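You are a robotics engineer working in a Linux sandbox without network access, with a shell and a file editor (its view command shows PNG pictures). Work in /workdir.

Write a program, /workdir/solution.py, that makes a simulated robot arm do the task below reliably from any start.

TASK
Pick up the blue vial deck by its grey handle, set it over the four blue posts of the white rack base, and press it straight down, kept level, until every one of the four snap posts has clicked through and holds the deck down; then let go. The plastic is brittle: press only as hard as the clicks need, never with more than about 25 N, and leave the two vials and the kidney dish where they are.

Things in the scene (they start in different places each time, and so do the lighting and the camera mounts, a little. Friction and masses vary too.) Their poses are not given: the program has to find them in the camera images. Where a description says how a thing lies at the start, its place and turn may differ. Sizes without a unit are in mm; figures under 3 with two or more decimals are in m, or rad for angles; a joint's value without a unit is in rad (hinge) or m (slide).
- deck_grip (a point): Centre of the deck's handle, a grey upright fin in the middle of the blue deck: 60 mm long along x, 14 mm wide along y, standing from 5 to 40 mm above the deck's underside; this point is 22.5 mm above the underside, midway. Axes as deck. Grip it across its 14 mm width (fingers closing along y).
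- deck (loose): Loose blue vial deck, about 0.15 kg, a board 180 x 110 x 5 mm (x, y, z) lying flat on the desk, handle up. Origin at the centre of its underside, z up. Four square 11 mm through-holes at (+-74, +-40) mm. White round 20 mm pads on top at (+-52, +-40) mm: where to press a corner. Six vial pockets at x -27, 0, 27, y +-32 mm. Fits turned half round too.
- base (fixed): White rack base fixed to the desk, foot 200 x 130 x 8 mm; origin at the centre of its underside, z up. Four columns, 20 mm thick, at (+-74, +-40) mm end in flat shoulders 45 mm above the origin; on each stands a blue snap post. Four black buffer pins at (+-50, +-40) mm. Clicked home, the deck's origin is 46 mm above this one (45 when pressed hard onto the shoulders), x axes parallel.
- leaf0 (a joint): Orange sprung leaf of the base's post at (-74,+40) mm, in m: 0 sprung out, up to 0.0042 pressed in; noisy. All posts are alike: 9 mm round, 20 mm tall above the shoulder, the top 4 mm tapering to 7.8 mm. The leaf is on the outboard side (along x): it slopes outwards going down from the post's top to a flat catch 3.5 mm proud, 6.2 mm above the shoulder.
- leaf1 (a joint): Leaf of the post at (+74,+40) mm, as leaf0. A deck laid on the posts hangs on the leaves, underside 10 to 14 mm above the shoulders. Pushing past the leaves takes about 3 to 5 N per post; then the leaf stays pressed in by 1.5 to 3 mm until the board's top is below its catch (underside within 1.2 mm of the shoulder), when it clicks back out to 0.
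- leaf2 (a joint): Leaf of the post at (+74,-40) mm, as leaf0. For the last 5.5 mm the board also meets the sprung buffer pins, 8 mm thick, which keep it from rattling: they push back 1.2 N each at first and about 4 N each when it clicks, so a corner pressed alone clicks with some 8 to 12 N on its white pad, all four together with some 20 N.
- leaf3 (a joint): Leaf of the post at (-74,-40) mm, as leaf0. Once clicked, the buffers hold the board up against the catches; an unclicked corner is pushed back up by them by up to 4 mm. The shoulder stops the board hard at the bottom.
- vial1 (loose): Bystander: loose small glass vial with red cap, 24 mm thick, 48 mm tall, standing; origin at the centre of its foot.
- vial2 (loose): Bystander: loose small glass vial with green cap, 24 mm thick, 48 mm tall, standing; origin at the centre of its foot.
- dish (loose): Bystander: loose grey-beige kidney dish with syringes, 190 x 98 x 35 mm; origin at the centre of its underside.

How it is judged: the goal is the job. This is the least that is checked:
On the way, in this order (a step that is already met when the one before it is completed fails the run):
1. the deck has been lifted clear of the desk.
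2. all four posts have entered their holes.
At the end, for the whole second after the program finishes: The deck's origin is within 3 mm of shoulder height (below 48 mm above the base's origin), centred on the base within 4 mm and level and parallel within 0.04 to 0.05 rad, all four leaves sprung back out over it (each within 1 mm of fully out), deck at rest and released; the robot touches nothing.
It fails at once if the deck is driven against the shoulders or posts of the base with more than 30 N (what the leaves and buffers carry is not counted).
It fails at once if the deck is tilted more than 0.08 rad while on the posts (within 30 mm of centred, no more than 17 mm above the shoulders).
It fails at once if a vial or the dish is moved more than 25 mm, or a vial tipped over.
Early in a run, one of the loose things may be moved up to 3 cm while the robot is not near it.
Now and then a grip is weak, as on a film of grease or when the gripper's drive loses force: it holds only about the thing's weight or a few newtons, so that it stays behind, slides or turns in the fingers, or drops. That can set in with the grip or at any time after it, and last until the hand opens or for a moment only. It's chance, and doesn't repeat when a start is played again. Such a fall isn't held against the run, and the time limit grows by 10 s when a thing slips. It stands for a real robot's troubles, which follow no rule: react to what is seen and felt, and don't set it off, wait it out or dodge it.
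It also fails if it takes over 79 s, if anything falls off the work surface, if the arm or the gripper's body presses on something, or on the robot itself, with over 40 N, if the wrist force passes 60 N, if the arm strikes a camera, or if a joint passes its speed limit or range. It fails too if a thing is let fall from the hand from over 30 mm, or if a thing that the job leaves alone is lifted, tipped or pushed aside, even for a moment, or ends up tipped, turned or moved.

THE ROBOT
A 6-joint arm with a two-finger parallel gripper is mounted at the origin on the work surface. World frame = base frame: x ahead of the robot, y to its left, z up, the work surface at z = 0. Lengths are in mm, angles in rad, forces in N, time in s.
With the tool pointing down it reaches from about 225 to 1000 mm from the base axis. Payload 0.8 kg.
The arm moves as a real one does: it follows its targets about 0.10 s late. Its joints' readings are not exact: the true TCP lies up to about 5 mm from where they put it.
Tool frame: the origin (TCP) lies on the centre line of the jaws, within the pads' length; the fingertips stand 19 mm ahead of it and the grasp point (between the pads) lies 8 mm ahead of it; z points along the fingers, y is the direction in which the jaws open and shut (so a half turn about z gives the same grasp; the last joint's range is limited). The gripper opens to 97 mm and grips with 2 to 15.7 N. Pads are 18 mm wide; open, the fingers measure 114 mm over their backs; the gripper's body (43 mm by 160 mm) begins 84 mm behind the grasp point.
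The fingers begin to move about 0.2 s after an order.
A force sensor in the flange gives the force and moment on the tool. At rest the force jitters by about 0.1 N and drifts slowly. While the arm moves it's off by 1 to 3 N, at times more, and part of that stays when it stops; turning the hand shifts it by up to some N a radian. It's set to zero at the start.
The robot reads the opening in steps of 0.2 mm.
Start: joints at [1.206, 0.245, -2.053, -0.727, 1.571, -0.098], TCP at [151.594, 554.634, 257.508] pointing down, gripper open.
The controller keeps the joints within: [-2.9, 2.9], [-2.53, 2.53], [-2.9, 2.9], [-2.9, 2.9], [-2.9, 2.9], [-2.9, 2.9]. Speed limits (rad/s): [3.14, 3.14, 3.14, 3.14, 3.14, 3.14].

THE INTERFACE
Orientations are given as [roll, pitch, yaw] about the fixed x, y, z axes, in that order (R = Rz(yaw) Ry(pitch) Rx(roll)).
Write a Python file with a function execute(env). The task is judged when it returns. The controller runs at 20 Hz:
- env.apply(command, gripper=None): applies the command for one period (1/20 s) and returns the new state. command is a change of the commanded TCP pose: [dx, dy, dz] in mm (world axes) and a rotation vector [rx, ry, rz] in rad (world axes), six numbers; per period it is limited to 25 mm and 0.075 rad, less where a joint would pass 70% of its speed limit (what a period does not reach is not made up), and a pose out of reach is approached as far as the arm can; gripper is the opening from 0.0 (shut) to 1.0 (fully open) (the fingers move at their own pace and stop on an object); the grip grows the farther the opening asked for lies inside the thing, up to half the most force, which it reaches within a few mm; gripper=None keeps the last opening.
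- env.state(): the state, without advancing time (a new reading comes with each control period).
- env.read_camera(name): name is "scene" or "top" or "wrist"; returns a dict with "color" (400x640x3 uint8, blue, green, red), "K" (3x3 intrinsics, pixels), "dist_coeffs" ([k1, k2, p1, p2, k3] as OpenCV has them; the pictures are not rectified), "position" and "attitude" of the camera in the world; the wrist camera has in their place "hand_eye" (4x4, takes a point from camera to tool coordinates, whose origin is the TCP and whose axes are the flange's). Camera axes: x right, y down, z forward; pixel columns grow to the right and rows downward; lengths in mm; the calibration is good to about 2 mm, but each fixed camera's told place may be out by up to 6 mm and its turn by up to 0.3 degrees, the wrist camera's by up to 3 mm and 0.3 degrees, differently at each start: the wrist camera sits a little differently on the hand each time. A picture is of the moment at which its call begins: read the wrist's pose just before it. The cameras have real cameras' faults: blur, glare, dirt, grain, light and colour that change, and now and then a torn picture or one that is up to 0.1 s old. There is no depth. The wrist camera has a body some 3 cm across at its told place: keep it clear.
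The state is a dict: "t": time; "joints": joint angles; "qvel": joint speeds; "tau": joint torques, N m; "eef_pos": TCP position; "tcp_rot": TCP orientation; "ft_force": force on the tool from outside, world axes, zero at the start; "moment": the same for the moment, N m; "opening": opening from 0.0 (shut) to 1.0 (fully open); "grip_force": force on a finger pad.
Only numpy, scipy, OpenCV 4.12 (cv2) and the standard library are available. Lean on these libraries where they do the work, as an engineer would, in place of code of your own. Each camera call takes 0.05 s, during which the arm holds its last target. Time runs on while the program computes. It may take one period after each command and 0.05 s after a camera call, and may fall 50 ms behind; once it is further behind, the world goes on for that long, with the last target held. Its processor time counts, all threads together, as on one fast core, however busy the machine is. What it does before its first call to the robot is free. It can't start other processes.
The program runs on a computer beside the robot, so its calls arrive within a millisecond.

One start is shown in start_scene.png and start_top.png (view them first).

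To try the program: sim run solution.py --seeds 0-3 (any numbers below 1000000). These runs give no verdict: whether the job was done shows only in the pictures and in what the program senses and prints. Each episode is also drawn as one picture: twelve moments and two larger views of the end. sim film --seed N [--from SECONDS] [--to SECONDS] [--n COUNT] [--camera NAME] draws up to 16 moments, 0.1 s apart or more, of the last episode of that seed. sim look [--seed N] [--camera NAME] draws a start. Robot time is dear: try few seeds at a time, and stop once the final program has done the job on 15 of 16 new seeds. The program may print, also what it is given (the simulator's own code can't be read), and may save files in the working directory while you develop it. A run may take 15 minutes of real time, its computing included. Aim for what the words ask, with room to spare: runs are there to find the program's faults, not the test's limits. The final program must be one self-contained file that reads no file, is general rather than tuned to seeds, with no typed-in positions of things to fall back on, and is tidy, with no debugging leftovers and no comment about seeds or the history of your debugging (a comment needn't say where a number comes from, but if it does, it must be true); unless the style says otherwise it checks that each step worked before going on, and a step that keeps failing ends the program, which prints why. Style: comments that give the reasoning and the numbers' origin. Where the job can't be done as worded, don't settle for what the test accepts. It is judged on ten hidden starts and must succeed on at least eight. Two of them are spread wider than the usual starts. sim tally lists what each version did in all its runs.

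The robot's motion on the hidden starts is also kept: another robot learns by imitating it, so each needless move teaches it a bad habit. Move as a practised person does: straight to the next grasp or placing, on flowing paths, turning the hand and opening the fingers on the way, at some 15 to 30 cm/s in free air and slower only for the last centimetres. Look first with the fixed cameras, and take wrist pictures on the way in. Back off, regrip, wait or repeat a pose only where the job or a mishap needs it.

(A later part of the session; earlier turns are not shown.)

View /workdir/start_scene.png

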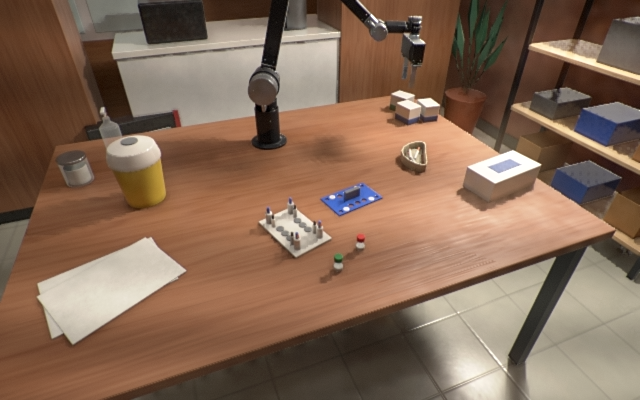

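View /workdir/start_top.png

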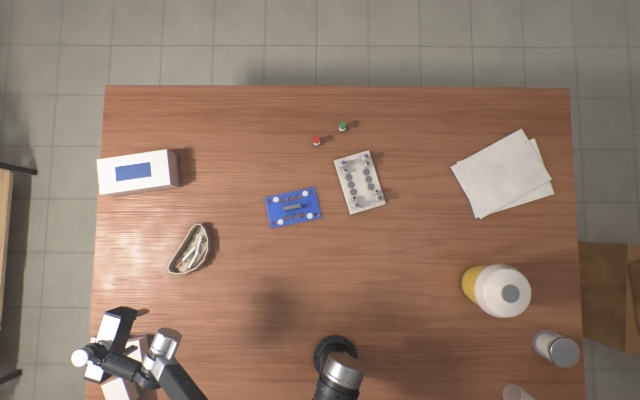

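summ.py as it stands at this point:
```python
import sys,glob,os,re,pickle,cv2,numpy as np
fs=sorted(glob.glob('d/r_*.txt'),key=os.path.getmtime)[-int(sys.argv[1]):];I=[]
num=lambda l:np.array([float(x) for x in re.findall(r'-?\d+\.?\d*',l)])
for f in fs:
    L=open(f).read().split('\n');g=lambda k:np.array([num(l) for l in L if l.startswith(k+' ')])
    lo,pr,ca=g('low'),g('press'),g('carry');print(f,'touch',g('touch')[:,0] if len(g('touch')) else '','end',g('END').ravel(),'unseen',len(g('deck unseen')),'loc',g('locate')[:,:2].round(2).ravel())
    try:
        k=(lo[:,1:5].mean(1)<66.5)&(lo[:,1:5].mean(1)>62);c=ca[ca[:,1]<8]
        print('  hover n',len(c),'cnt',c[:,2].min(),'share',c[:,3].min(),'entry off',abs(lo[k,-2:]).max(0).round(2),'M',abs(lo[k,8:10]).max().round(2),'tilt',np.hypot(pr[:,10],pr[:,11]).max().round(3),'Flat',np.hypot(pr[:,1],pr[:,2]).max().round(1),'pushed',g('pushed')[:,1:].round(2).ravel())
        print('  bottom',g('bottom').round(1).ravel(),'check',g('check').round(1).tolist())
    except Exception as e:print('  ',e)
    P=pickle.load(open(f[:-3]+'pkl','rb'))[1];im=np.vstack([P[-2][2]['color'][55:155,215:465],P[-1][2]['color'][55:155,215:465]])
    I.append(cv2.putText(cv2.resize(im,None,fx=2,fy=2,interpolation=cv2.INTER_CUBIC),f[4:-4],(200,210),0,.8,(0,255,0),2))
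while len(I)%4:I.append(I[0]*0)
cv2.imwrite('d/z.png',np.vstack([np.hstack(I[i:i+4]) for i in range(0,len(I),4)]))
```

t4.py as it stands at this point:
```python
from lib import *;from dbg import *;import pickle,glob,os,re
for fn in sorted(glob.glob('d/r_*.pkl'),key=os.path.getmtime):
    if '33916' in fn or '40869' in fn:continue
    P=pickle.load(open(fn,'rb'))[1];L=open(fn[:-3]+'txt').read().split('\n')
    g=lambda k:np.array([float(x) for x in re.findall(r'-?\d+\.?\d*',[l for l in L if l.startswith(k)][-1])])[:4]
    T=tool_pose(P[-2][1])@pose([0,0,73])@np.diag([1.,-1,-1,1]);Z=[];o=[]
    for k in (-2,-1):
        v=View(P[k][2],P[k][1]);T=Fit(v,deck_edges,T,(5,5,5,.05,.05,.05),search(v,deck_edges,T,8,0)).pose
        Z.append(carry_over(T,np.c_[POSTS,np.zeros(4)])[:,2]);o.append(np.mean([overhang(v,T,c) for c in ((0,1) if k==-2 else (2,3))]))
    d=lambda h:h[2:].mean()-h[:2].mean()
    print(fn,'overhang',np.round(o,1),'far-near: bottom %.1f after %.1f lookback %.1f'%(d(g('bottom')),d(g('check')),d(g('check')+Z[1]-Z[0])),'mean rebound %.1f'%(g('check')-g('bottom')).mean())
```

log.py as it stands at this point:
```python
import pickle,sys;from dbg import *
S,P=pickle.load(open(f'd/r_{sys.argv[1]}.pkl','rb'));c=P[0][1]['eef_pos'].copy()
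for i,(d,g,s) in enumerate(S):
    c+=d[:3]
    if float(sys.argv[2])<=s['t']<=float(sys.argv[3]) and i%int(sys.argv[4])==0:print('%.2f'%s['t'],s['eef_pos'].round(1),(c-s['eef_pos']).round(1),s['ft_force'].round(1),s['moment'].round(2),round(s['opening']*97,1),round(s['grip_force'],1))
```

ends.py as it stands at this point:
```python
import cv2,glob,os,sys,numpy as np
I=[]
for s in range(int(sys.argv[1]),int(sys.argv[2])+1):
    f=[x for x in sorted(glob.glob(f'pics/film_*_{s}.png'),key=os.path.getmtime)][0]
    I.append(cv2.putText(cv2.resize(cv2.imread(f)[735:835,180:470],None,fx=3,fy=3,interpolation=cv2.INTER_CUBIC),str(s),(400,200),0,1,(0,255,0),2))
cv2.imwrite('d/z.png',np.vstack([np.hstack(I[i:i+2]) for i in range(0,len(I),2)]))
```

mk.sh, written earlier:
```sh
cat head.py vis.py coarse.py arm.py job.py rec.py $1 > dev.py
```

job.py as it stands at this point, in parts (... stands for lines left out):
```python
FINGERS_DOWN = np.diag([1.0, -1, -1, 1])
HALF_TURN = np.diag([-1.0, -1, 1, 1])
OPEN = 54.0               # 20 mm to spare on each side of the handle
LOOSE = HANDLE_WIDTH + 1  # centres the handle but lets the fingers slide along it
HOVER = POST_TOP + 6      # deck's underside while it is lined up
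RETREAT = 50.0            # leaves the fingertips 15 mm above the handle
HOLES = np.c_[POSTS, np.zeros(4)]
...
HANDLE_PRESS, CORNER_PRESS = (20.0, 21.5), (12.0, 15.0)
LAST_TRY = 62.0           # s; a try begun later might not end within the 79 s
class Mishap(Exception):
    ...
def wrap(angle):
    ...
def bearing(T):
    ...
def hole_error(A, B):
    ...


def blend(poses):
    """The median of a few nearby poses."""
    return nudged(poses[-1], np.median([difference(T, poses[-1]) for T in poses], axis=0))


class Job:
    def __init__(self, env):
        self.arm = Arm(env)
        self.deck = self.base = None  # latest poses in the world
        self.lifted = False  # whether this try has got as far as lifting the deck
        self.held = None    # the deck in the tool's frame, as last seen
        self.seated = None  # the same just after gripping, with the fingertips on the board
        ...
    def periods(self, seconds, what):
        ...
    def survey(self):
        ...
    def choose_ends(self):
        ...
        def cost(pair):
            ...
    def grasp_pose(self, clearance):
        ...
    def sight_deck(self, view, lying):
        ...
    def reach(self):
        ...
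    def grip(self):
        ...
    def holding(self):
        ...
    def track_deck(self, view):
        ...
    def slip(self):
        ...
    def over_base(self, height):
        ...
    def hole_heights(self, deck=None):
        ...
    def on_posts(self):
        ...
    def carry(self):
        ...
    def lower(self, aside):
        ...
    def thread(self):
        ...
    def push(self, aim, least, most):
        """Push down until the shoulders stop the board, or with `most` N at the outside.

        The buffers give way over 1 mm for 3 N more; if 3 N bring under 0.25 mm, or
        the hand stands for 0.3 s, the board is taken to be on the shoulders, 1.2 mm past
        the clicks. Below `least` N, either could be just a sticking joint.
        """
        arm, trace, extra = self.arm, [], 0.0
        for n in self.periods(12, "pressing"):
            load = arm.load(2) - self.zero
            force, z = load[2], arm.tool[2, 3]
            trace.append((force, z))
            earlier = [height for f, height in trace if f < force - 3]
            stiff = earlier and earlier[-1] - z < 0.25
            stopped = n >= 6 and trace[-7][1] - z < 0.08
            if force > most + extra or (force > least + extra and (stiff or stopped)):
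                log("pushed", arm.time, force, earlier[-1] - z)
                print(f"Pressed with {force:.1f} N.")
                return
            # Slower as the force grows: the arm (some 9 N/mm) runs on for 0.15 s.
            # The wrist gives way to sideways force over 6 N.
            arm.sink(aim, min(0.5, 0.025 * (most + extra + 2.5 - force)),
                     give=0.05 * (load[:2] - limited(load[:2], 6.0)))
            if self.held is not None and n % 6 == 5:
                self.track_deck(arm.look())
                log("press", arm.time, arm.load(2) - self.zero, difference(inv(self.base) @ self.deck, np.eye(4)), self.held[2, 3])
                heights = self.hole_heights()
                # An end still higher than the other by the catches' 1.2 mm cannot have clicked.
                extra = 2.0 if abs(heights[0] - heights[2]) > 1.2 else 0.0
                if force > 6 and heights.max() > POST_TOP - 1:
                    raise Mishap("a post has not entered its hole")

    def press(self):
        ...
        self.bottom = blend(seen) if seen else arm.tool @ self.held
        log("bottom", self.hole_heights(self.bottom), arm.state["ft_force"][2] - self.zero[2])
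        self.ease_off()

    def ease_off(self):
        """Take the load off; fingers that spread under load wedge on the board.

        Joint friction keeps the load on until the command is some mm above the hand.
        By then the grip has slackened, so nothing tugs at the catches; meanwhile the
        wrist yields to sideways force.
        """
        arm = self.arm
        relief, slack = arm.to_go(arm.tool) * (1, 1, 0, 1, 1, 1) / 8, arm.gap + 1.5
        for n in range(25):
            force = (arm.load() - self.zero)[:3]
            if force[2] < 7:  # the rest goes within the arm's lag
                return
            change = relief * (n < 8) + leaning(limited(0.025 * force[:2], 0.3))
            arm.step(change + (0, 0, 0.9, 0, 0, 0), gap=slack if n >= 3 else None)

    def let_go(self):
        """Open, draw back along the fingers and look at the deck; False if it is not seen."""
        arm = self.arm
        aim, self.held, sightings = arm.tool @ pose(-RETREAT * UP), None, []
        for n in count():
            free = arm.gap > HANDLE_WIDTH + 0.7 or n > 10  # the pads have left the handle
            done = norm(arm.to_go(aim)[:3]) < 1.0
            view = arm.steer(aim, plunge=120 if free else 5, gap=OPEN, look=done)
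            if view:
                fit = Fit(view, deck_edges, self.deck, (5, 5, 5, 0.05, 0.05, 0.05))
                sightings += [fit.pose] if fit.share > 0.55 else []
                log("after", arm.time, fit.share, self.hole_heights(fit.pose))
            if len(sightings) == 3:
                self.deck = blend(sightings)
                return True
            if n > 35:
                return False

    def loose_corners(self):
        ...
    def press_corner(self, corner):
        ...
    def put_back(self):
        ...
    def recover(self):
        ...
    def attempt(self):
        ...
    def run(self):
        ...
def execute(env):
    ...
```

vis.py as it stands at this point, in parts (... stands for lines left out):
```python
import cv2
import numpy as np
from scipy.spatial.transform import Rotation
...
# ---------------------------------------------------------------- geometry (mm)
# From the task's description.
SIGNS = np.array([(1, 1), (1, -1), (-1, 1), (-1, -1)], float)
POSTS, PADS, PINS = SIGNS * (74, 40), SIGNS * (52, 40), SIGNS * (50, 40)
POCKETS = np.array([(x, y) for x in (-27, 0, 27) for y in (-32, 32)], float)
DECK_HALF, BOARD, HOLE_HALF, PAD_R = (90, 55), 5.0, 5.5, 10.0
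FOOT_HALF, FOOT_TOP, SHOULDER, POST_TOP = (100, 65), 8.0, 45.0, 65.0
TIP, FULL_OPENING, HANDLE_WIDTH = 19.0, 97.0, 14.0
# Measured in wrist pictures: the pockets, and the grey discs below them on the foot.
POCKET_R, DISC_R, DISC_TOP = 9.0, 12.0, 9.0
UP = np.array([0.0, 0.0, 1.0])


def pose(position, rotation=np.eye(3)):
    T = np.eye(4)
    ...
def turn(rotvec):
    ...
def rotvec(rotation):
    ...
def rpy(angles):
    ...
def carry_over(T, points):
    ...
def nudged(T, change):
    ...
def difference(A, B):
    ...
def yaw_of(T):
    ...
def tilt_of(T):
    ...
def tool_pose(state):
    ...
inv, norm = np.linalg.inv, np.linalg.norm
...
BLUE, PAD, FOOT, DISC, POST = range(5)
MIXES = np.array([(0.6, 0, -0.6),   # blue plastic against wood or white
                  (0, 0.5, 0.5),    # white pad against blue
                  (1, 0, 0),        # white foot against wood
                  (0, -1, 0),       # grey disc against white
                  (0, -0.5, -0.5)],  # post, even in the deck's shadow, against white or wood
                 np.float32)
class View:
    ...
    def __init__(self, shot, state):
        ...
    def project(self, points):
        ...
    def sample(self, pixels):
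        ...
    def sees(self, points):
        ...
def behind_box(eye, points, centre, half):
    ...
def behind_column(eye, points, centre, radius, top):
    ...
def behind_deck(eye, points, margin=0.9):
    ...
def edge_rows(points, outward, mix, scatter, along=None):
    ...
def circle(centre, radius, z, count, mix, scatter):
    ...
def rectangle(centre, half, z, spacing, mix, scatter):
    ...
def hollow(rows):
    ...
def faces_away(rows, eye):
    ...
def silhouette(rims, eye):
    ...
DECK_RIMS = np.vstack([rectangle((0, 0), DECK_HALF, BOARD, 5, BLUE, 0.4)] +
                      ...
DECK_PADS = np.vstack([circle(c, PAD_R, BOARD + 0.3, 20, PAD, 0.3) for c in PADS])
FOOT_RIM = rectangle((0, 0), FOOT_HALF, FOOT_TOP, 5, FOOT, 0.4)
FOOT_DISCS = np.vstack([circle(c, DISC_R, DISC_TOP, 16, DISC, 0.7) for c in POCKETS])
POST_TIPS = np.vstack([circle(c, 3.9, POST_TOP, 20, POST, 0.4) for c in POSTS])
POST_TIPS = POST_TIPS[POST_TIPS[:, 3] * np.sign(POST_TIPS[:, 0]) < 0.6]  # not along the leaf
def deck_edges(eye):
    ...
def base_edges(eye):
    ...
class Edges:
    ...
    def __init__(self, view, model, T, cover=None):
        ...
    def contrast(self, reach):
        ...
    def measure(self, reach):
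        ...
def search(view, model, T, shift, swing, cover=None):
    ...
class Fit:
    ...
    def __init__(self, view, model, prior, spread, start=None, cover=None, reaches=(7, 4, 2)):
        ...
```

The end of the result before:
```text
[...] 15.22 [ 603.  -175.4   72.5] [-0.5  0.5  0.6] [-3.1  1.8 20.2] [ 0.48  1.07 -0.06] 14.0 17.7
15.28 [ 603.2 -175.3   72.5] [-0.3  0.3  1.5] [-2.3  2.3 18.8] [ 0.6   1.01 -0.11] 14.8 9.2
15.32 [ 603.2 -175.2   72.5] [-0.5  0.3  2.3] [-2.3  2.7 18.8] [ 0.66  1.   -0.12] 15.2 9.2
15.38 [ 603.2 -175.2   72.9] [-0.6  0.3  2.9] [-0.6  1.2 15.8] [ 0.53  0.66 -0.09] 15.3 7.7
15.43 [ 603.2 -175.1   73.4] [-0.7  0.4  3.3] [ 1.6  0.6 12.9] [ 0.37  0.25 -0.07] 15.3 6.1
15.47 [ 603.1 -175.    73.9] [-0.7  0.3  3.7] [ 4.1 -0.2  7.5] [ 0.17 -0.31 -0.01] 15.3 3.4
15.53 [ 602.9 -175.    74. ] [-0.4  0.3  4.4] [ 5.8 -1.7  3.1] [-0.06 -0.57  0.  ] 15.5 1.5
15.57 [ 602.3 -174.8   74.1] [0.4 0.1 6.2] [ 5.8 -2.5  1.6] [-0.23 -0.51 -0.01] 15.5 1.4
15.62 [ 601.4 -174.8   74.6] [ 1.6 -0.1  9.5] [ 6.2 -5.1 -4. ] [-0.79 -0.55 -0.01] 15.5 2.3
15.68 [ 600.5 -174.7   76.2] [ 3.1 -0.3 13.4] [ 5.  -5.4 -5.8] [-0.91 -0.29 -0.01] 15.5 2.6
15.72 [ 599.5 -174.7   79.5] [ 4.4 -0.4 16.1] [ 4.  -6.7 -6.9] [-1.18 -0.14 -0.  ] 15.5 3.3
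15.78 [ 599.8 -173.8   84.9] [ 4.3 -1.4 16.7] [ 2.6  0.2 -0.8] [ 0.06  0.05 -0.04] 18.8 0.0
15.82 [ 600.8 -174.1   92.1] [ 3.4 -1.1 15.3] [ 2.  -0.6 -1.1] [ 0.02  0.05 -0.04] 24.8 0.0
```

```bash
cd /workdir; python3 - <<'E'
s=open('job.py').read()
def rep(a,b):
    global s
    assert s.count(a)==1,a
    s=s.replace(a,b)
rep("""                if force > 6 and heights.max() > POST_TOP - 1:
""","""                # Snapping past the leaves shifts the deck in the fingers. Centre it anew,
                # so that the catches at both ends overlap it well.
                if heights.max() < SHOULDER + 6.5:
                    aim = pose(self.base[:3, 3] + self.base[:3, 2] * SHOULDER
                               - arm.tool[:3, :3] @ self.held[:3, 3], aim[:3, :3])
                if force > 6 and heights.max() > POST_TOP - 1:
""")
a=s.index("        Joint friction keeps the load on until");b=s.index("    def let_go(")
s=s[:a]+'''        Joint friction keeps the load on until the command is some mm above the hand.
        By then the grip has slackened, so nothing tugs at the catches. Meanwhile the
        wrist keeps the fingertips in place, lest they drag the deck off centre.
        """
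        arm, start = self.arm, self.arm.tool
        relief, slack = arm.to_go(start) * (1, 1, 0, 1, 1, 1) / 10, arm.gap + 2.5
        for n in range(25):
            if (arm.load() - self.zero)[2] < 7:  # the rest goes within the arm's lag
                return
            change = relief * (n < 10) + leaning(0.3 * (start - arm.tool)[:2, 3])
            risen = (arm.tool - start)[2, 3] > 0.3  # unloaded by the time the fingers obey
            arm.step(change + (0, 0, 0.9, 0, 0, 0), gap=None if n < 4 else OPEN if risen else slack)

'''+s[b:]
open('job.py','w').write(s)
E
sh mk.sh; sim run dev.py --seeds 204,201,106,207 | grep -v -e drawn -e printed; python3 summ.py 4; python3 t4.py | tail -4; for f in $(ls -tr d/r_*.txt|tail -4); do echo $f $(grep ^press $f | sed 's/^[^]]*\] *\[//' | awk '{print $1}'); done; t=$(grep pushed $f|cut -d' ' -f2); python3 log.py $(basename $f .txt|cut -c3-) $(python3 -c "print($t-.05,$t+1.1)") 1
```

```text
seed 204: ran (15.5 s, 0.05 s of it while the program computed)
  peaks (forces smoothed over 0.04 s; joint_speed as a share of its limit): {'wrist_N': 23.92, 'joint_speed': 0.21}
    Pressed with 20.7 N.
    Corners above the shoulders, mm: [2.6 2.5 1.  0.9]
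    Done: the deck is held down at all four posts.
    /workdir/d/r_22940.pkl
seed 201: ran (16.65 s, 0.05 s of it while the program computed)
  peaks (forces smoothed over 0.04 s; joint_speed as a share of its limit): {'wrist_N': 20.52, 'joint_speed': 0.2}
    Pressed with 21.5 N.
    Corners above the shoulders, mm: [2.2 2.3 1.3 1.5]
    Done: the deck is held down at all four posts.
    /workdir/d/r_36747.pkl
seed 106: ran (17.63 s, 0.13 s of it while the program computed)
  peaks (forces smoothed over 0.04 s; joint_speed as a share of its limit): {'wrist_N': 20.24, 'joint_speed': 0.45}
    Pressed with 20.2 N.
    Corners above the shoulders, mm: [2.1 2.  1.2 1.1]
    Done: the deck is held down at all four posts.
    /workdir/d/r_24179.pkl
seed 207: ran (16.26 s, 0.06 s of it while the program computed)
  peaks (forces smoothed over 0.04 s; joint_speed as a share of its limit): {'wrist_N': 21.28, 'joint_speed': 0.22}
    Pressed with 21.3 N.
    Corners above the shoulders, mm: [2.4 3.  1.5 2.1]
    Done: the deck is held down at all four posts.
    /workdir/d/r_50182.pkl
4 run
d/r_36747.txt touch [4.25] end [14.05] unseen 0 loc [0.94 0.99 0.92 1.  ]
  hover n 3 cnt 43.0 share 0.896 entry off [0.26 0.28] M 0.01 tilt 0.03 Flat 7.5 pushed [21.49  0.4 ]
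  bottom [45.3 46.1 45.  45.7 21.9] check [[47.2, 47.3, 46.3, 46.5, 1.9, 1.3, 1.3, 0.7]]
d/r_50182.txt touch [3.8] end [13.65] unseen 0 loc [0.94 0.98 0.92 0.96]
  hover n 4 cnt 50.0 share 0.897 entry off [0.32 0.05] M 0.02 tilt 0.031 Flat 9.4 pushed [21.28  0.23]
  bottom [45.9 46.  45.6 45.8 23. ] check [[47.4, 48.0, 46.5, 47.1, 1.5, 1.9, 0.9, 1.3]]
d/r_24179.txt touch [5.183] end [15.083] unseen 0 loc [0.94 0.98 0.92 1.  ]
  hover n 4 cnt 47.0 share 0.942 entry off [0.41 0.2 ] M 0.01 tilt 0.031 Flat 10.6 pushed [20.23  0.21]
  bottom [45.7 45.6 45.4 45.3 20.7] check [[47.1, 47.0, 46.2, 46.1, 1.4, 1.4, 0.8, 0.8]]
d/r_22940.txt touch [4.] end [12.95] unseen 0 loc [0.93 0.99 0.92 0.99]
  hover n 4 cnt 43.0 share 0.881 entry off [0.72 0.24] M 0.04 tilt 0.045 Flat 8.8 pushed [20.68  0.12]
  bottom [45.5 45.8 45.  45.3 21.4] check [[47.6, 47.5, 46.0, 45.9, 2.1, 1.7, 1.0, 0.6]]
d/r_36747.pkl overhang [1.9 3.1] far-near: bottom -0.3 after -0.9 lookback -0.5 mean rebound 1.3
d/r_50182.pkl overhang [1.2 4. ] far-near: bottom -0.2 after -0.9 lookback -2.1 mean rebound 1.4
d/r_24179.pkl overhang [1.8 3.4] far-near: bottom -0.4 after -0.9 lookback 0.6 mean rebound 1.1
d/r_22940.pkl overhang [1.1 4. ] far-near: bottom -0.5 after -1.6 lookback -1.3 mean rebound 1.4
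d/r_36747.txt 0.518 0.399 0.171 -0.402 -0.226 -0.536 -0.141 0.359 0.427 0.412
d/r_50182.txt 0.542 0.383 -0.183 -0.364 -0.541 -0.171 0.476 0.629 0.656
d/r_24179.txt 0.627 0.412 0.249 -0.257 -0.48 -0.366 0.479 0.672
d/r_22940.txt 0.635 0.47 -0.013 -1.512 -1.642 -0.102 0.833 0.831
11.15 [ 558.4 -156.9   72.5] [-2.8  2.2 -5.5] [-6.3  1.2 19.3] [ 0.01  1.1  -0.  ] 14.0 16.8
11.20 [ 558.4 -156.9   72.4] [-2.8  2.2 -5.5] [-6.1  1.  19.5] [0.01 1.1  0.01] 14.0 17.1
11.40 [ 558.5 -156.9   72.3] [-2.5  2.  -4.6] [-6.7  1.1 19.7] [0.05 1.13 0.  ] 14.0 17.3
11.45 [ 558.5 -156.9   72.3] [-2.   1.7 -3.7] [-6.7  1.4 19.8] [ 0.05  1.13 -0.  ] 14.0 17.3
11.50 [ 558.6 -156.9   72.4] [-1.6  1.5 -2.8] [-6.6  1.2 19.5] [ 0.08  1.15 -0.01] 14.0 17.2
11.55 [ 558.6 -156.9   72.4] [-1.3  1.3 -1.9] [-7.9  1.9 21.1] [0.17 1.4  0.01] 14.0 17.5
11.60 [ 558.7 -156.9   72.3] [-0.9  1.1 -0.9] [-8.5  2.  21.1] [0.21 1.47 0.01] 14.0 17.7
11.65 [ 558.7 -156.9   72.3] [-0.5  0.9 -0. ] [-8.8  2.5 21.3] [0.25 1.57 0.01] 14.0 18.0
11.70 [ 558.7 -156.9   72.3] [-0.1  0.7  0.9] [-9.4  2.5 22. ] [0.27 1.65 0.  ] 14.0 18.4
11.75 [ 558.7 -157.    72.3] [0.2 0.5 1.8] [-8.6  2.3 19.7] [0.22 1.51 0.01] 14.0 18.3
11.80 [ 558.9 -156.5   72.4] [ 0.4 -0.2  2.6] [-6.6  5.2 17.1] [ 0.85  1.22 -0.1 ] 15.5 8.5
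11.85 [ 559.  -156.3   72.7] [ 0.7 -0.8  3.2] [-4.9  5.4 15.2] [ 0.89  0.99 -0.04] 16.1 7.5
11.90 [ 559.  -156.3   73. ] [ 0.5 -0.9  3.8] [-3.4  5.  12.1] [ 0.83  0.77 -0.04] 16.3 6.0
11.95 [ 559.  -156.3   73.5] [ 0.3 -1.1  4.2] [-3.   4.6 10.1] [ 0.77  0.62 -0.03] 16.3 5.1
12.00 [ 559.  -156.3   73.8] [ 0.2 -1.3  4.8] [1.5 3.1 2.5] [ 0.46 -0.21  0.02] 16.5 1.2
12.05 [ 558.4 -156.8   74. ] [ 1.  -0.6  6.5] [0.3 0.  0.6] [-0.   -0.06  0.  ] 16.5 0.1
12.10 [ 557.7 -156.7   74.6] [ 1.9 -0.6  9.6] [ 0.4  0.1 -0.1] [ 0.02 -0.03  0.  ] 19.8 0.0
12.15 [ 557.4 -156.6   77. ] [ 2.5 -0.5 12.8] [ 0.1  0.3 -1. ] [ 0.03 -0.02 -0.  ] 25.7 0.0
12.20 [ 557.7 -156.7   81.6] [ 2.5 -0.3 14.2] [ 1.1  0.6 -0.2] [ 0.02 -0.04 -0.  ] 32.6 0.0
12.25 [ 558.4 -156.9   88. ] [ 1.9  0.  13.8] [ 0.2 -0.5  0.5] [ 0.   -0.01 -0.  ] 39.9 0.0
```

```bash
cd /workdir; python3 - <<'E'
s=open('job.py').read()
def rep(a,b):
    global s
    assert s.count(a)==1,a
    s=s.replace(a,b)
rep("""pose(self.base[:3, 3] + self.base[:3, 2] * SHOULDER
                               - arm.tool[:3, :3] @ self.held[:3, 3], aim[:3, :3])""","pose(self.centred(), aim[:3, :3])")
rep("    def push(",'''    def centred(self):
        """TCP position that puts the handle's centre, about which the deck rocks, over the base's."""
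        to_handle = self.arm.tool[:3, :3] @ carry_over(self.held, HANDLE_CENTRE * UP)
        return carry_over(self.base, (SHOULDER + HANDLE_CENTRE) * UP) - to_handle

    def push(''')
rep("wrist keeps the fingertips in place, lest they drag the deck off centre.","wrist keeps the fingertips from dragging the deck off centre.")
rep("""        for n in range(25):
            if (arm.load() - self.zero)[2] < 7:""","""        place = self.centred() if self.holding() else start[:3, 3]
        for n in range(25):
            load = arm.load() - self.zero
            if load[2] < 7:""")
rep("leaning(0.3 * (start - arm.tool)[:2, 3])","leaning(limited(0.4 * (place[:2] - arm.tool[:2, 3]) + giving(load), 0.4))")
rep("""            # The wrist gives way to sideways force over 6 N.
""","")
rep(""",
                     give=0.05 * (load[:2] - limited(load[:2], 6.0)))""",", giving(load))")
rep("class Job:",'''def giving(load):
    """How far the wrist gives way in one period to sideways force over 6 N."""
    return 0.05 * (load[:2] - limited(load[:2], 6.0))


class Job:''')
rep("            change = relief * (n < 10) + leaning(limited(0.4 * (place[:2] - arm.tool[:2, 3]) + giving(load), 0.4))\n","            lean = limited(0.4 * (place[:2] - arm.tool[:2, 3]) + giving(load), 0.4)\n            change = relief * (n < 10) + leaning(lean)\n")
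open('job.py','w').write(s)
s=open('vis.py').read()
rep("TIP, FULL_OPENING, HANDLE_WIDTH = 19.0, 97.0, 14.0","HANDLE_WIDTH, HANDLE_CENTRE = 14.0, 22.5\nTIP, FULL_OPENING = 19.0, 97.0")
open('vis.py','w').write(s)
E
sh mk.sh; sim run dev.py --seeds 204,207,103 | grep -v -e drawn -e printed; python3 summ.py 3; python3 t4.py | tail -3; for f in $(ls -tr d/r_*.txt|tail -3); do echo $f $(grep ^press $f | sed 's/^[^]]*\] *\[//' | awk '{print $1}'); done; t=$(grep pushed $f|cut -d' ' -f2); python3 log.py $(basename $f .txt|cut -c3-) $(python3 -c "print($t-.05,$t+1.1)") 1
```

```text
seed 204: ran (18.62 s, 0.12 s of it while the program computed)
  peaks (forces smoothed over 0.04 s; joint_speed as a share of its limit): {'wrist_N': 26.62, 'joint_speed': 0.21}
    At 4.8 s: the deck slipped out of the fingers.
    Pressed with 22.3 N.
    Corners above the shoulders, mm: [2.8 2.5 1.2 1. ]
    Done: the deck is held down at all four posts.
    /workdir/d/r_22940.pkl
seed 207: ran (15.8 s, 0.1 s of it while the program computed)
  peaks (forces smoothed over 0.04 s; joint_speed as a share of its limit): {'wrist_N': 19.9, 'joint_speed': 0.22}
    Pressed with 21.1 N.
    Corners above the shoulders, mm: [2.2 2.5 1.6 1.9]
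    Done: the deck is held down at all four posts.
    /workdir/d/r_50182.pkl
seed 103: ran (17.62 s, 0.12 s of it while the program computed)
  peaks (forces smoothed over 0.04 s; joint_speed as a share of its limit): {'wrist_N': 23.3, 'joint_speed': 0.51}
    Pressed with 21.5 N.
    Corners above the shoulders, mm: [2.1 2.3 1.3 1.5]
    Done: the deck is held down at all four posts.
    /workdir/d/r_37033.pkl
3 run
d/r_50182.txt touch [3.85] end [13.2] unseen 0 loc [0.94 0.98 0.92 0.96]
  hover n 3 cnt 39.0 share 0.886 entry off [0.37 0.11] M 0.01 tilt 0.033 Flat 8.3 pushed [21.09  0.26]
  bottom [45.6 45.8 45.3 45.5 21.7] check [[47.2, 47.5, 46.6, 47.0, 1.6, 1.7, 1.3, 1.4]]
d/r_37033.txt touch [5.367] end [15.067] unseen 0 loc [0.94 0.98 0.93 1.  ]
  hover n 4 cnt 49.0 share 0.944 entry off [0.55 0.16] M 0.03 tilt 0.037 Flat 9.6 pushed [21.52  0.26]
  bottom [45.6 46.  45.4 45.8 22.1] check [[47.1, 47.3, 46.3, 46.5, 1.5, 1.3, 0.9, 0.7]]
d/r_22940.txt touch [4.    6.875] end [16.075] unseen 0 loc [0.93 0.99 0.92 0.99]
  hover n 5 cnt 20.0 share 0.898 entry off [0.88 0.18] M 0.02 tilt 0.034 Flat 11.4 pushed [22.32  0.21]
  bottom [46.  45.8 45.5 45.3 23.1] check [[47.8, 47.5, 46.2, 46.0, 1.8, 1.7, 0.7, 0.6]]
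d/r_50182.pkl overhang [2.6 2.7] far-near: bottom -0.3 after -0.6 lookback -0.2 mean rebound 1.5
d/r_37033.pkl overhang [2.2 3.1] far-near: bottom -0.2 after -0.8 lookback -0.3 mean rebound 1.1
d/r_22940.pkl overhang [1.4 3.8] far-near: bottom -0.4 after -1.5 lookback -2.2 mean rebound 1.2
d/r_50182.txt 0.616 0.481 0.186 -0.298 -0.558 -0.482 0.368 0.494 0.491
d/r_37033.txt 0.627 0.637 0.245 -0.814 -0.981 -0.073 0.599 0.745
d/r_22940.txt 0.625 0.92 0.601 -0.102 -0.745 -0.649 0.218 0.912 1.182
14.38 [ 555.8 -155.9   72.4] [-3.2  2.2 -5.5] [-7.7  3.6 21.9] [0.39 1.42 0.01] 14.0 16.5
14.62 [ 555.9 -155.9   72.4] [-3.1  2.1 -4.6] [-8.2  4.1 22.2] [0.43 1.54 0.01] 14.0 16.6
14.68 [ 555.9 -155.9   72.4] [-3.   2.1 -3.7] [-8.2  4.1 22.3] [0.43 1.54 0.02] 14.0 16.6
14.72 [ 555.8 -155.9   72.4] [-2.8  2.1 -2.8] [-6.4  3.2 22.7] [0.3  1.16 0.02] 14.0 16.9
14.78 [ 555.9 -155.9   72.3] [-2.7  2.  -1.8] [-7.1  3.8 24.5] [0.25 1.21 0.03] 14.0 18.3
14.82 [ 555.9 -155.9   72.2] [-2.6  2.  -0.9] [-7.9  4.1 26.5] [0.31 1.34 0.05] 14.0 20.3
14.88 [ 555.9 -156.    72.4] [-2.5  2.  -0.1] [-4.2  2.  20.5] [0.03 0.73 0.02] 14.0 18.5
14.93 [ 556.  -156.    72.6] [-2.4  2.   0.5] [-3.5  0.9 17.4] [-0.04  0.54  0.02] 14.0 17.8
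14.97 [ 556.  -156.    72.9] [-2.3  2.   1.1] [-0.2 -0.7 12. ] [-0.32 -0.05  0.02] 14.0 16.6
15.03 [ 556.1 -155.5   73.3] [-2.3  1.5  1.7] [-0.   1.  11.8] [ 0.15 -0.01 -0.01] 15.5 6.0
15.07 [ 556.1 -155.1   73.7] [-2.3  1.   2.1] [2.9 1.9 7.4] [ 0.17 -0.46  0.02] 16.1 3.7
15.12 [ 555.9 -155.    73.9] [-2.5  0.9  2.8] [3.7 0.8 3.9] [-0.   -0.7   0.04] 16.3 1.7
15.18 [ 555.2 -154.8   74. ] [-1.3  0.5  4.6] [3.1 0.1 2.2] [-0.14 -0.5   0.02] 16.5 1.2
15.22 [ 554.  -154.4   74.3] [ 0.6 -0.2  7.9] [ 0.3  0.5 -0.1] [-0.01 -0.01  0.  ] 19.8 0.0
15.28 [ 553.5 -154.2   76.2] [ 2.  -0.8 11.6] [0.3 0.5 0.4] [-0.02 -0.04  0.  ] 25.7 0.0
15.32 [ 553.  -154.    79.8] [ 3.2 -1.3 14. ] [-0.6  0.5 -0.4] [-0.02 -0.03  0.01] 32.6 0.0
15.38 [ 553.  -154.    85.3] [ 3.6 -1.5 14.5] [-0.  -0.3 -0.7] [ 0.   -0.03  0.  ] 39.9 0.0
15.43 [ 554.1 -154.4   92.2] [ 2.9 -1.3 13.4] [0.  0.1 0.6] [ 0.   -0.02 -0.  ] 47.2 0.0
15.47 [ 555.4 -154.9   99.6] [ 1.8 -0.9 11.2] [-0.7 -0.3  0.4] [ 0.01 -0.03 -0.01] 51.6 0.0
15.53 [ 556.5 -155.4  106.5] [ 0.9 -0.6  8.5] [-0.1  0.5  0.3] [ 0.02 -0.06  0.  ] 53.1 0.0
```

```bash
cd /workdir; python3 - <<'E'
s=open('job.py').read()
def rep(a,b):
    global s
    assert s.count(a)==1,a
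    s=s.replace(a,b)
rep("            arm.step(change + (0, 0, 0.9, 0, 0, 0), gap=None if n < 4 else","            change[2] = 2.3 if n < 2 else 0.7  # the command starts some 5 mm below the hand\n            arm.step(change, gap=None if n < 2 else")
open('job.py','w').write(s)
E
python3 build.py; grep -n "log(" solution.py; sim run solution.py --seeds 300-307 | grep -v -e drawn -e printed; python3 ends.py 300 307
```

View /workdir/d/z.png

```text
seed 300: ran (16.2 s)
  peaks (forces smoothed over 0.04 s; joint_speed as a share of its limit): {'wrist_N': 22.3, 'joint_speed': 0.45}
    Pressed with 22.4 N.
    Corners above the shoulders, mm: [2.  2.1 2.7 2.8]
    Done: the deck is held down at all four posts.
seed 301: ran (18.18 s, 0.13 s of it while the program computed)
  peaks (forces smoothed over 0.04 s; joint_speed as a share of its limit): {'wrist_N': 21.3, 'joint_speed': 0.48}
    At 6.0 s: the deck slipped out of the fingers.
    Pressed with 21.4 N.
    Corners above the shoulders, mm: [2.2 1.6 1.3 0.7]
    Done: the deck is held down at all four posts.
seed 302: ran (15.79 s, 0.14 s of it while the program computed)
  peaks (forces smoothed over 0.04 s; joint_speed as a share of its limit): {'wrist_N': 18.81, 'joint_speed': 0.24}
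    Pressed with 20.1 N.
    Corners above the shoulders, mm: [2.5 2.1 1.2 0.8]
    Done: the deck is held down at all four posts.
seed 303: ran (14.96 s, 0.16 s of it while the program computed)
  peaks (forces smoothed over 0.04 s; joint_speed as a share of its limit): {'wrist_N': 21.1, 'joint_speed': 0.21}
    Pressed with 21.5 N.
    Corners above the shoulders, mm: [2.4 2.1 1.2 0.9]
    Done: the deck is held down at all four posts.
seed 304: ran (15.11 s, 0.06 s of it while the program computed)
  peaks (forces smoothed over 0.04 s; joint_speed as a share of its limit): {'wrist_N': 24.47, 'joint_speed': 0.18}
    Pressed with 21.0 N.
    Corners above the shoulders, mm: [1.3 1.8 1.2 1.7]
    Done: the deck is held down at all four posts.
seed 305: ran (22.85 s, 0.1 s of it while the program computed)
  peaks (forces smoothed over 0.04 s; joint_speed as a share of its limit): {'wrist_N': 20.83, 'joint_speed': 0.22}
    At 7.0 s: the deck is slipping in the fingers.
    Pressed with 20.3 N.
    Corners above the shoulders, mm: [2.7 1.7 1.9 1. ]
    Done: the deck is held down at all four posts.
seed 306: ran (15.57 s, 0.12 s of it while the program computed)
  peaks (forces smoothed over 0.04 s; joint_speed as a share of its limit): {'wrist_N': 23.52, 'joint_speed': 0.51}
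    Pressed with 23.4 N.
    Corners above the shoulders, mm: [1.7 1.8 1.7 1.8]
    Done: the deck is held down at all four posts.
seed 307: ran (14.85 s, 0.05 s of it while the program computed)
  peaks (forces smoothed over 0.04 s; joint_speed as a share of its limit): {'wrist_N': 21.46, 'joint_speed': 0.24}
    Pressed with 21.7 N.
    Corners above the shoulders, mm: [2.2 2.5 1.4 1.7]
    Done: the deck is held down at all four posts.
8 run
```

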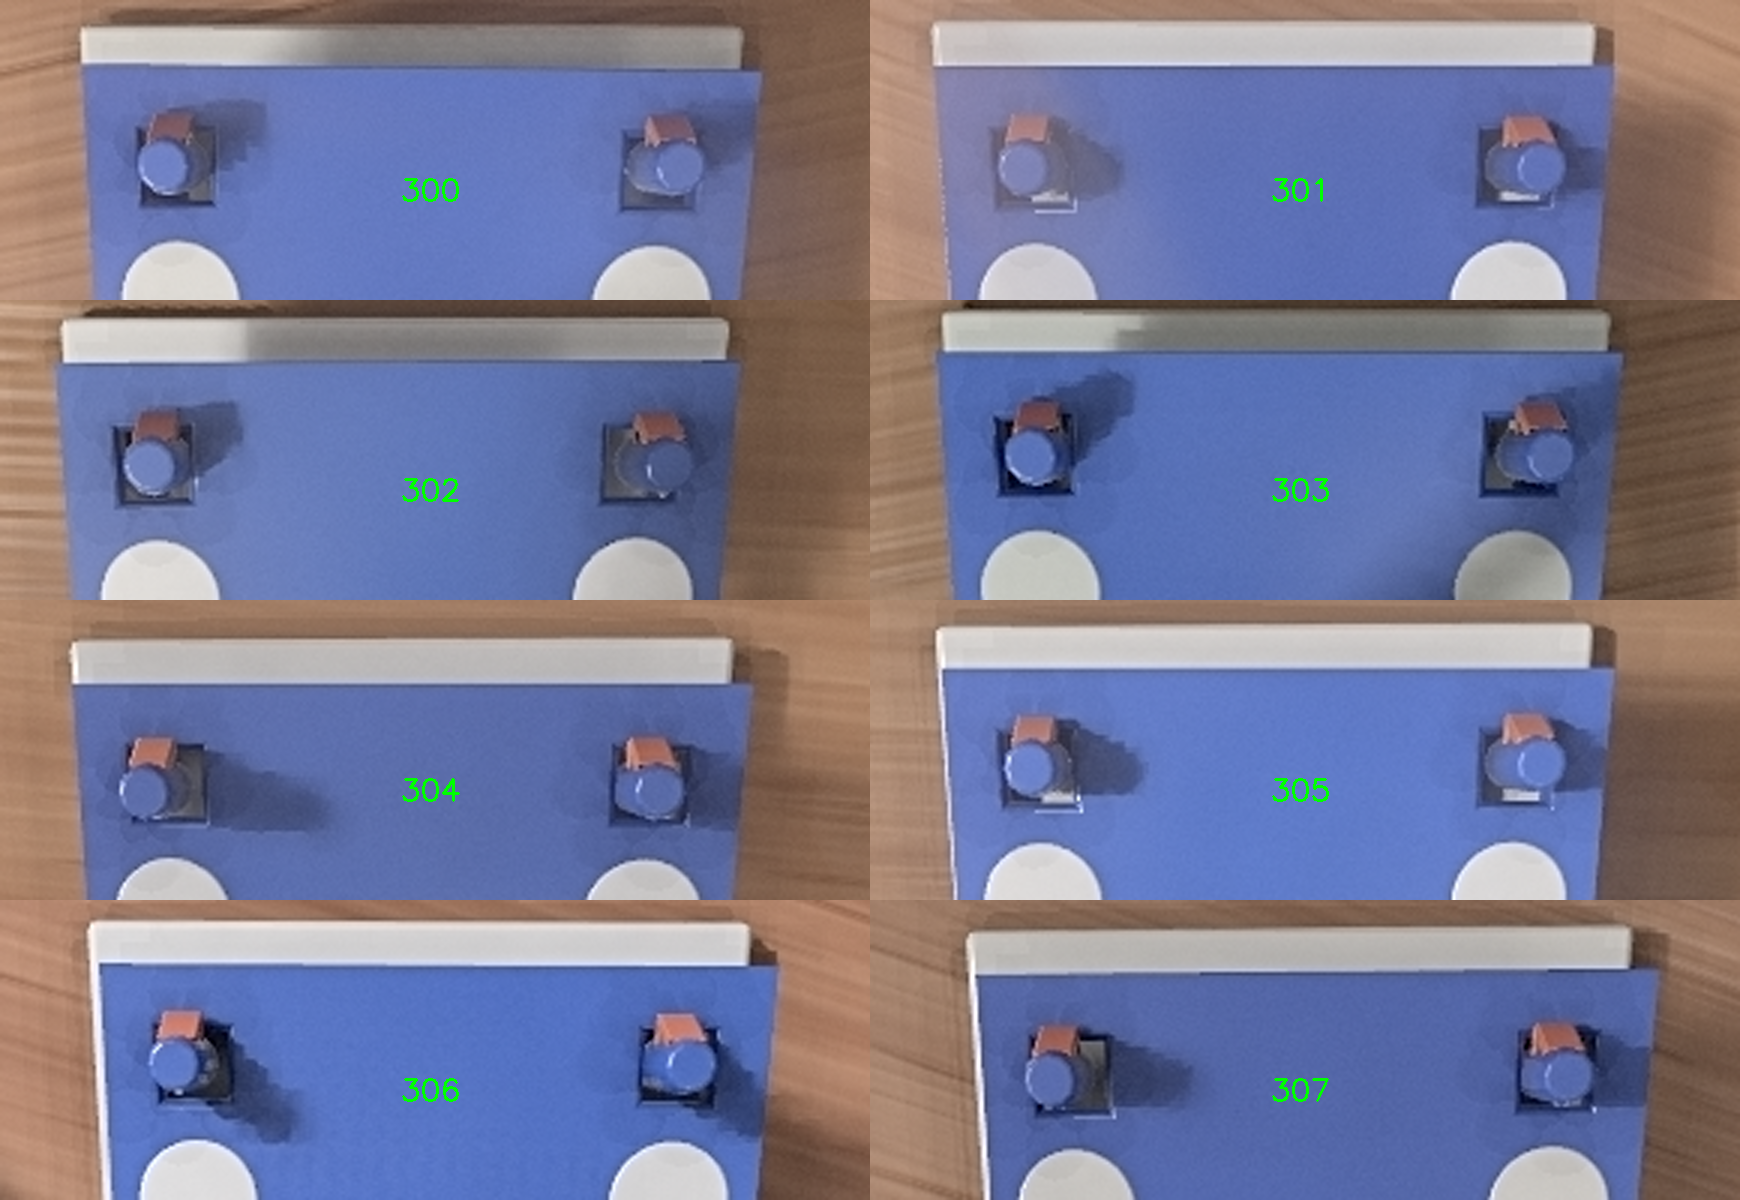

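```bash
cd /workdir; sim run solution.py --seeds 308-315 | grep -v -e drawn -e printed; python3 ends.py 308 315; sim tally | tail -9; grep -niE "seed|open\(|pickle|debug" solution.py; sed -n 1,36p solution.py
```

View /workdir/d/z.png

```text
seed 308: ran (14.96 s, 0.06 s of it while the program computed)
  peaks (forces smoothed over 0.04 s; joint_speed as a share of its limit): {'wrist_N': 21.72, 'joint_speed': 0.45}
    Pressed with 21.0 N.
    Corners above the shoulders, mm: [1.3 1.6 0.4 0.7]
    Done: the deck is held down at all four posts.
seed 309: ran (14.75 s, 0.05 s of it while the program computed)
  peaks (forces smoothed over 0.04 s; joint_speed as a share of its limit): {'wrist_N': 20.76, 'joint_speed': 0.31}
    Pressed with 21.5 N.
    Corners above the shoulders, mm: [1.3 1.7 0.9 1.3]
    Done: the deck is held down at all four posts.
seed 310: ran (14.15 s)
  peaks (forces smoothed over 0.04 s; joint_speed as a share of its limit): {'wrist_N': 21.07, 'joint_speed': 0.24}
    Pressed with 21.8 N.
    Corners above the shoulders, mm: [1.9 2.4 1.4 1.9]
    Done: the deck is held down at all four posts.
seed 311: ran (14.9 s, 0.05 s of it while the program computed)
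  peaks (forces smoothed over 0.04 s; joint_speed as a share of its limit): {'wrist_N': 21.16, 'joint_speed': 0.22}
    Pressed with 21.1 N.
    Corners above the shoulders, mm: [1.8 2.8 1.  2.1]
    Done: the deck is held down at all four posts.
seed 312: ran (14.05 s, 0.15 s of it while the program computed)
  peaks (forces smoothed over 0.04 s; joint_speed as a share of its limit): {'wrist_N': 21.77, 'joint_speed': 0.19}
    Pressed with 21.7 N.
    Corners above the shoulders, mm: [2.4 2.5 2.1 2.3]
    Done: the deck is held down at all four posts.
seed 313: ran (21.67 s, 0.23 s of it while the program computed)
  peaks (forces smoothed over 0.04 s; joint_speed as a share of its limit): {'wrist_N': 24.06, 'joint_speed': 0.17}
    At 5.2 s: the deck slipped out of the fingers.
    At 8.4 s: the deck slipped out of the fingers.
    Pressed with 20.0 N.
    Corners above the shoulders, mm: [2.2 2.4 1.7 1.9]
    Done: the deck is held down at all four posts.
seed 314: ran (16.17 s, 0.12 s of it while the program computed)
  peaks (forces smoothed over 0.04 s; joint_speed as a share of its limit): {'wrist_N': 20.81, 'joint_speed': 0.38}
    Pressed with 21.6 N.
    Corners above the shoulders, mm: [2.1 2.4 1.2 1.5]
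    Done: the deck is held down at all four posts.
seed 315: ran (14.45 s, 0.05 s of it while the program computed)
  peaks (forces smoothed over 0.04 s; joint_speed as a share of its limit): {'wrist_N': 22.31, 'joint_speed': 0.18}
    Pressed with 21.8 N.
    Corners above the shoulders, mm: [1.8 1.9 0.8 0.9]
    Done: the deck is held down at all four posts.
8 run
version 15, dev.py: 3 runs, on seeds 15-17; peak wrist force 24 N, highest fall 0 mm, largest shift of a thing to be left alone 0 mm
version 16, solution.py: 8 runs, on seeds 100-107; peak wrist force 27 N, highest fall 58 mm, largest shift of a thing to be left alone 0 mm
version 17, dev.py: 1 runs, on seeds 101; peak wrist force 24 N, highest fall 0 mm, largest shift of a thing to be left alone 0 mm
version 18, solution.py: 8 runs, on seeds 200-207; peak wrist force 66 N, highest fall 0 mm, largest shift of a thing to be left alone 0 mm
version 19, dev.py: 1 runs, on seeds 204; peak wrist force 22 N, highest fall 0 mm, largest shift of a thing to be left alone 0 mm
version 20, dev.py: 3 runs, on seeds 13,201,204; peak wrist force 24 N, highest fall 0 mm, largest shift of a thing to be left alone 0 mm
version 21, dev.py: 4 runs, on seeds 106,201,204,207; peak wrist force 24 N, highest fall 0 mm, largest shift of a thing to be left alone 0 mm
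version 22, dev.py: 3 runs, on seeds 103,204,207; peak wrist force 27 N, highest fall 0 mm, largest shift of a thing to be left alone 0 mm
version 23, solution.py as it stands: 16 runs, on seeds 300-315; peak wrist force 24 N, highest fall 0 mm, largest shift of a thing to be left alone 0 mm
"""Snap the blue vial deck onto the four posts of the white rack base.

1. The top camera finds deck and base to about a centimetre.
2. The hand swoops onto the handle, steered by wrist pictures, and grips it deep.
3. On the way to the base the wrist camera measures the held deck and the base
   together, by fitting their edges, until the holes stand over the posts.
4. The deck is lowered, and pressed by force until it meets the shoulders.
5. After letting go, the corners' heights show whether all four leaves hold.

A slipped deck is found again and picked up anew. Units: mm, rad, N, s.
Poses are 4x4 matrices; a change of pose is a shift and a rotation vector.
"""
from collections import deque
from itertools import count

import cv2
import numpy as np
from scipy.spatial.transform import Rotation

cv2.setNumThreads(1)  # processor time of all threads counts, so more gain nothing

# ---------------------------------------------------------------- geometry (mm)
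# From the task's description.
SIGNS = np.array([(1, 1), (1, -1), (-1, 1), (-1, -1)], float)
POSTS, PADS, PINS = SIGNS * (74, 40), SIGNS * (52, 40), SIGNS * (50, 40)
POCKETS = np.array([(x, y) for x in (-27, 0, 27) for y in (-32, 32)], float)
DECK_HALF, BOARD, HOLE_HALF, PAD_R = (90, 55), 5.0, 5.5, 10.0
FOOT_HALF, FOOT_TOP, SHOULDER, POST_TOP = (100, 65), 8.0, 45.0, 65.0
HANDLE_WIDTH, HANDLE_CENTRE = 14.0, 22.5
TIP, FULL_OPENING = 19.0, 97.0
# Measured in wrist pictures: the pockets, and the grey discs below them on the foot.
POCKET_R, DISC_R, DISC_TOP = 9.0, 12.0, 9.0
UP = np.array([0.0, 0.0, 1.0])


def pose(position, rotation=np.eye(3)):
```

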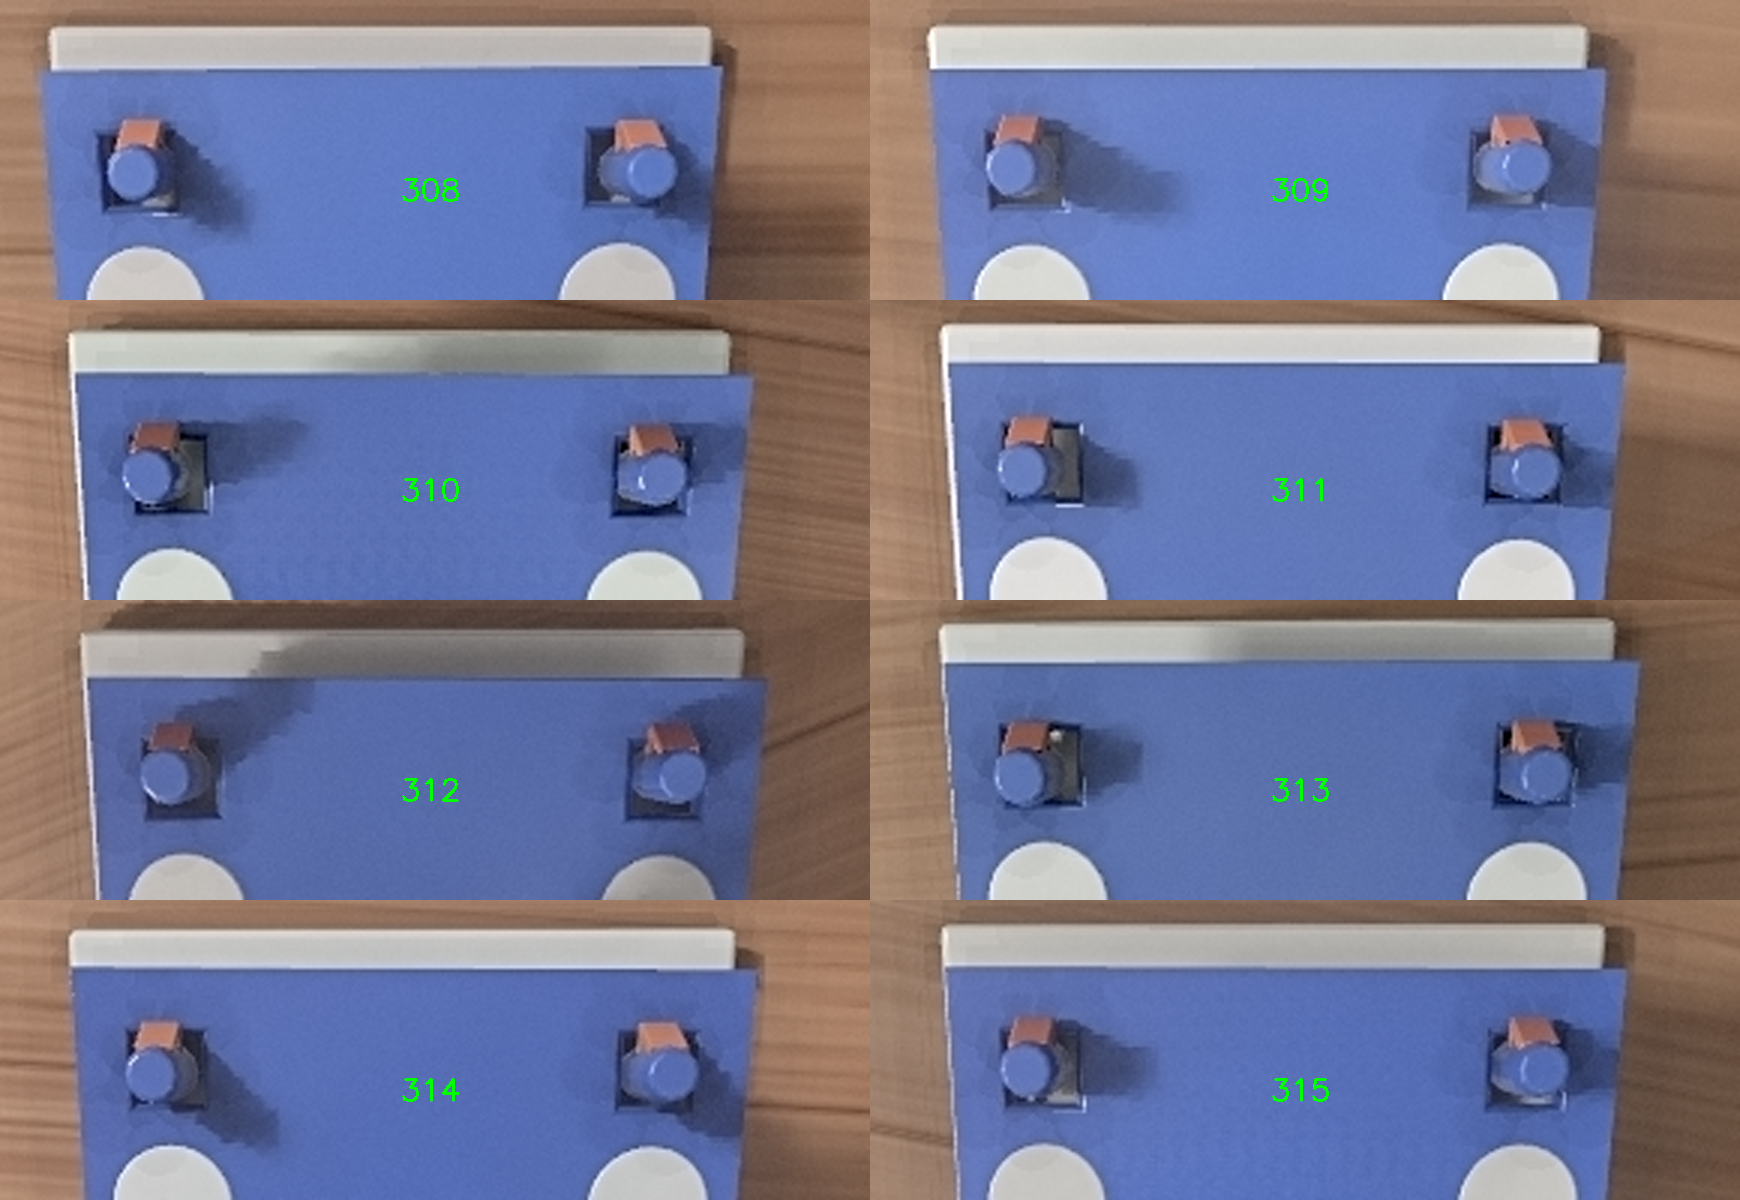

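```bash
cd /workdir; cp solution.py d/validated.py; sed -i 's/# Measured in wrist pictures:/# Estimated from wrist pictures:/' solution.py; python3 -c "
import ast;print(ast.dump(ast.parse(open('solution.py').read()))==ast.dump(ast.parse(open('d/validated.py').read())))"; sim tally | tail -2
```

```text
True
version 23, solution.py: 16 runs, on seeds 300-315; peak wrist force 24 N, highest fall 0 mm, largest shift of a thing to be left alone 0 mm
The program as it stands hasn't run.
```

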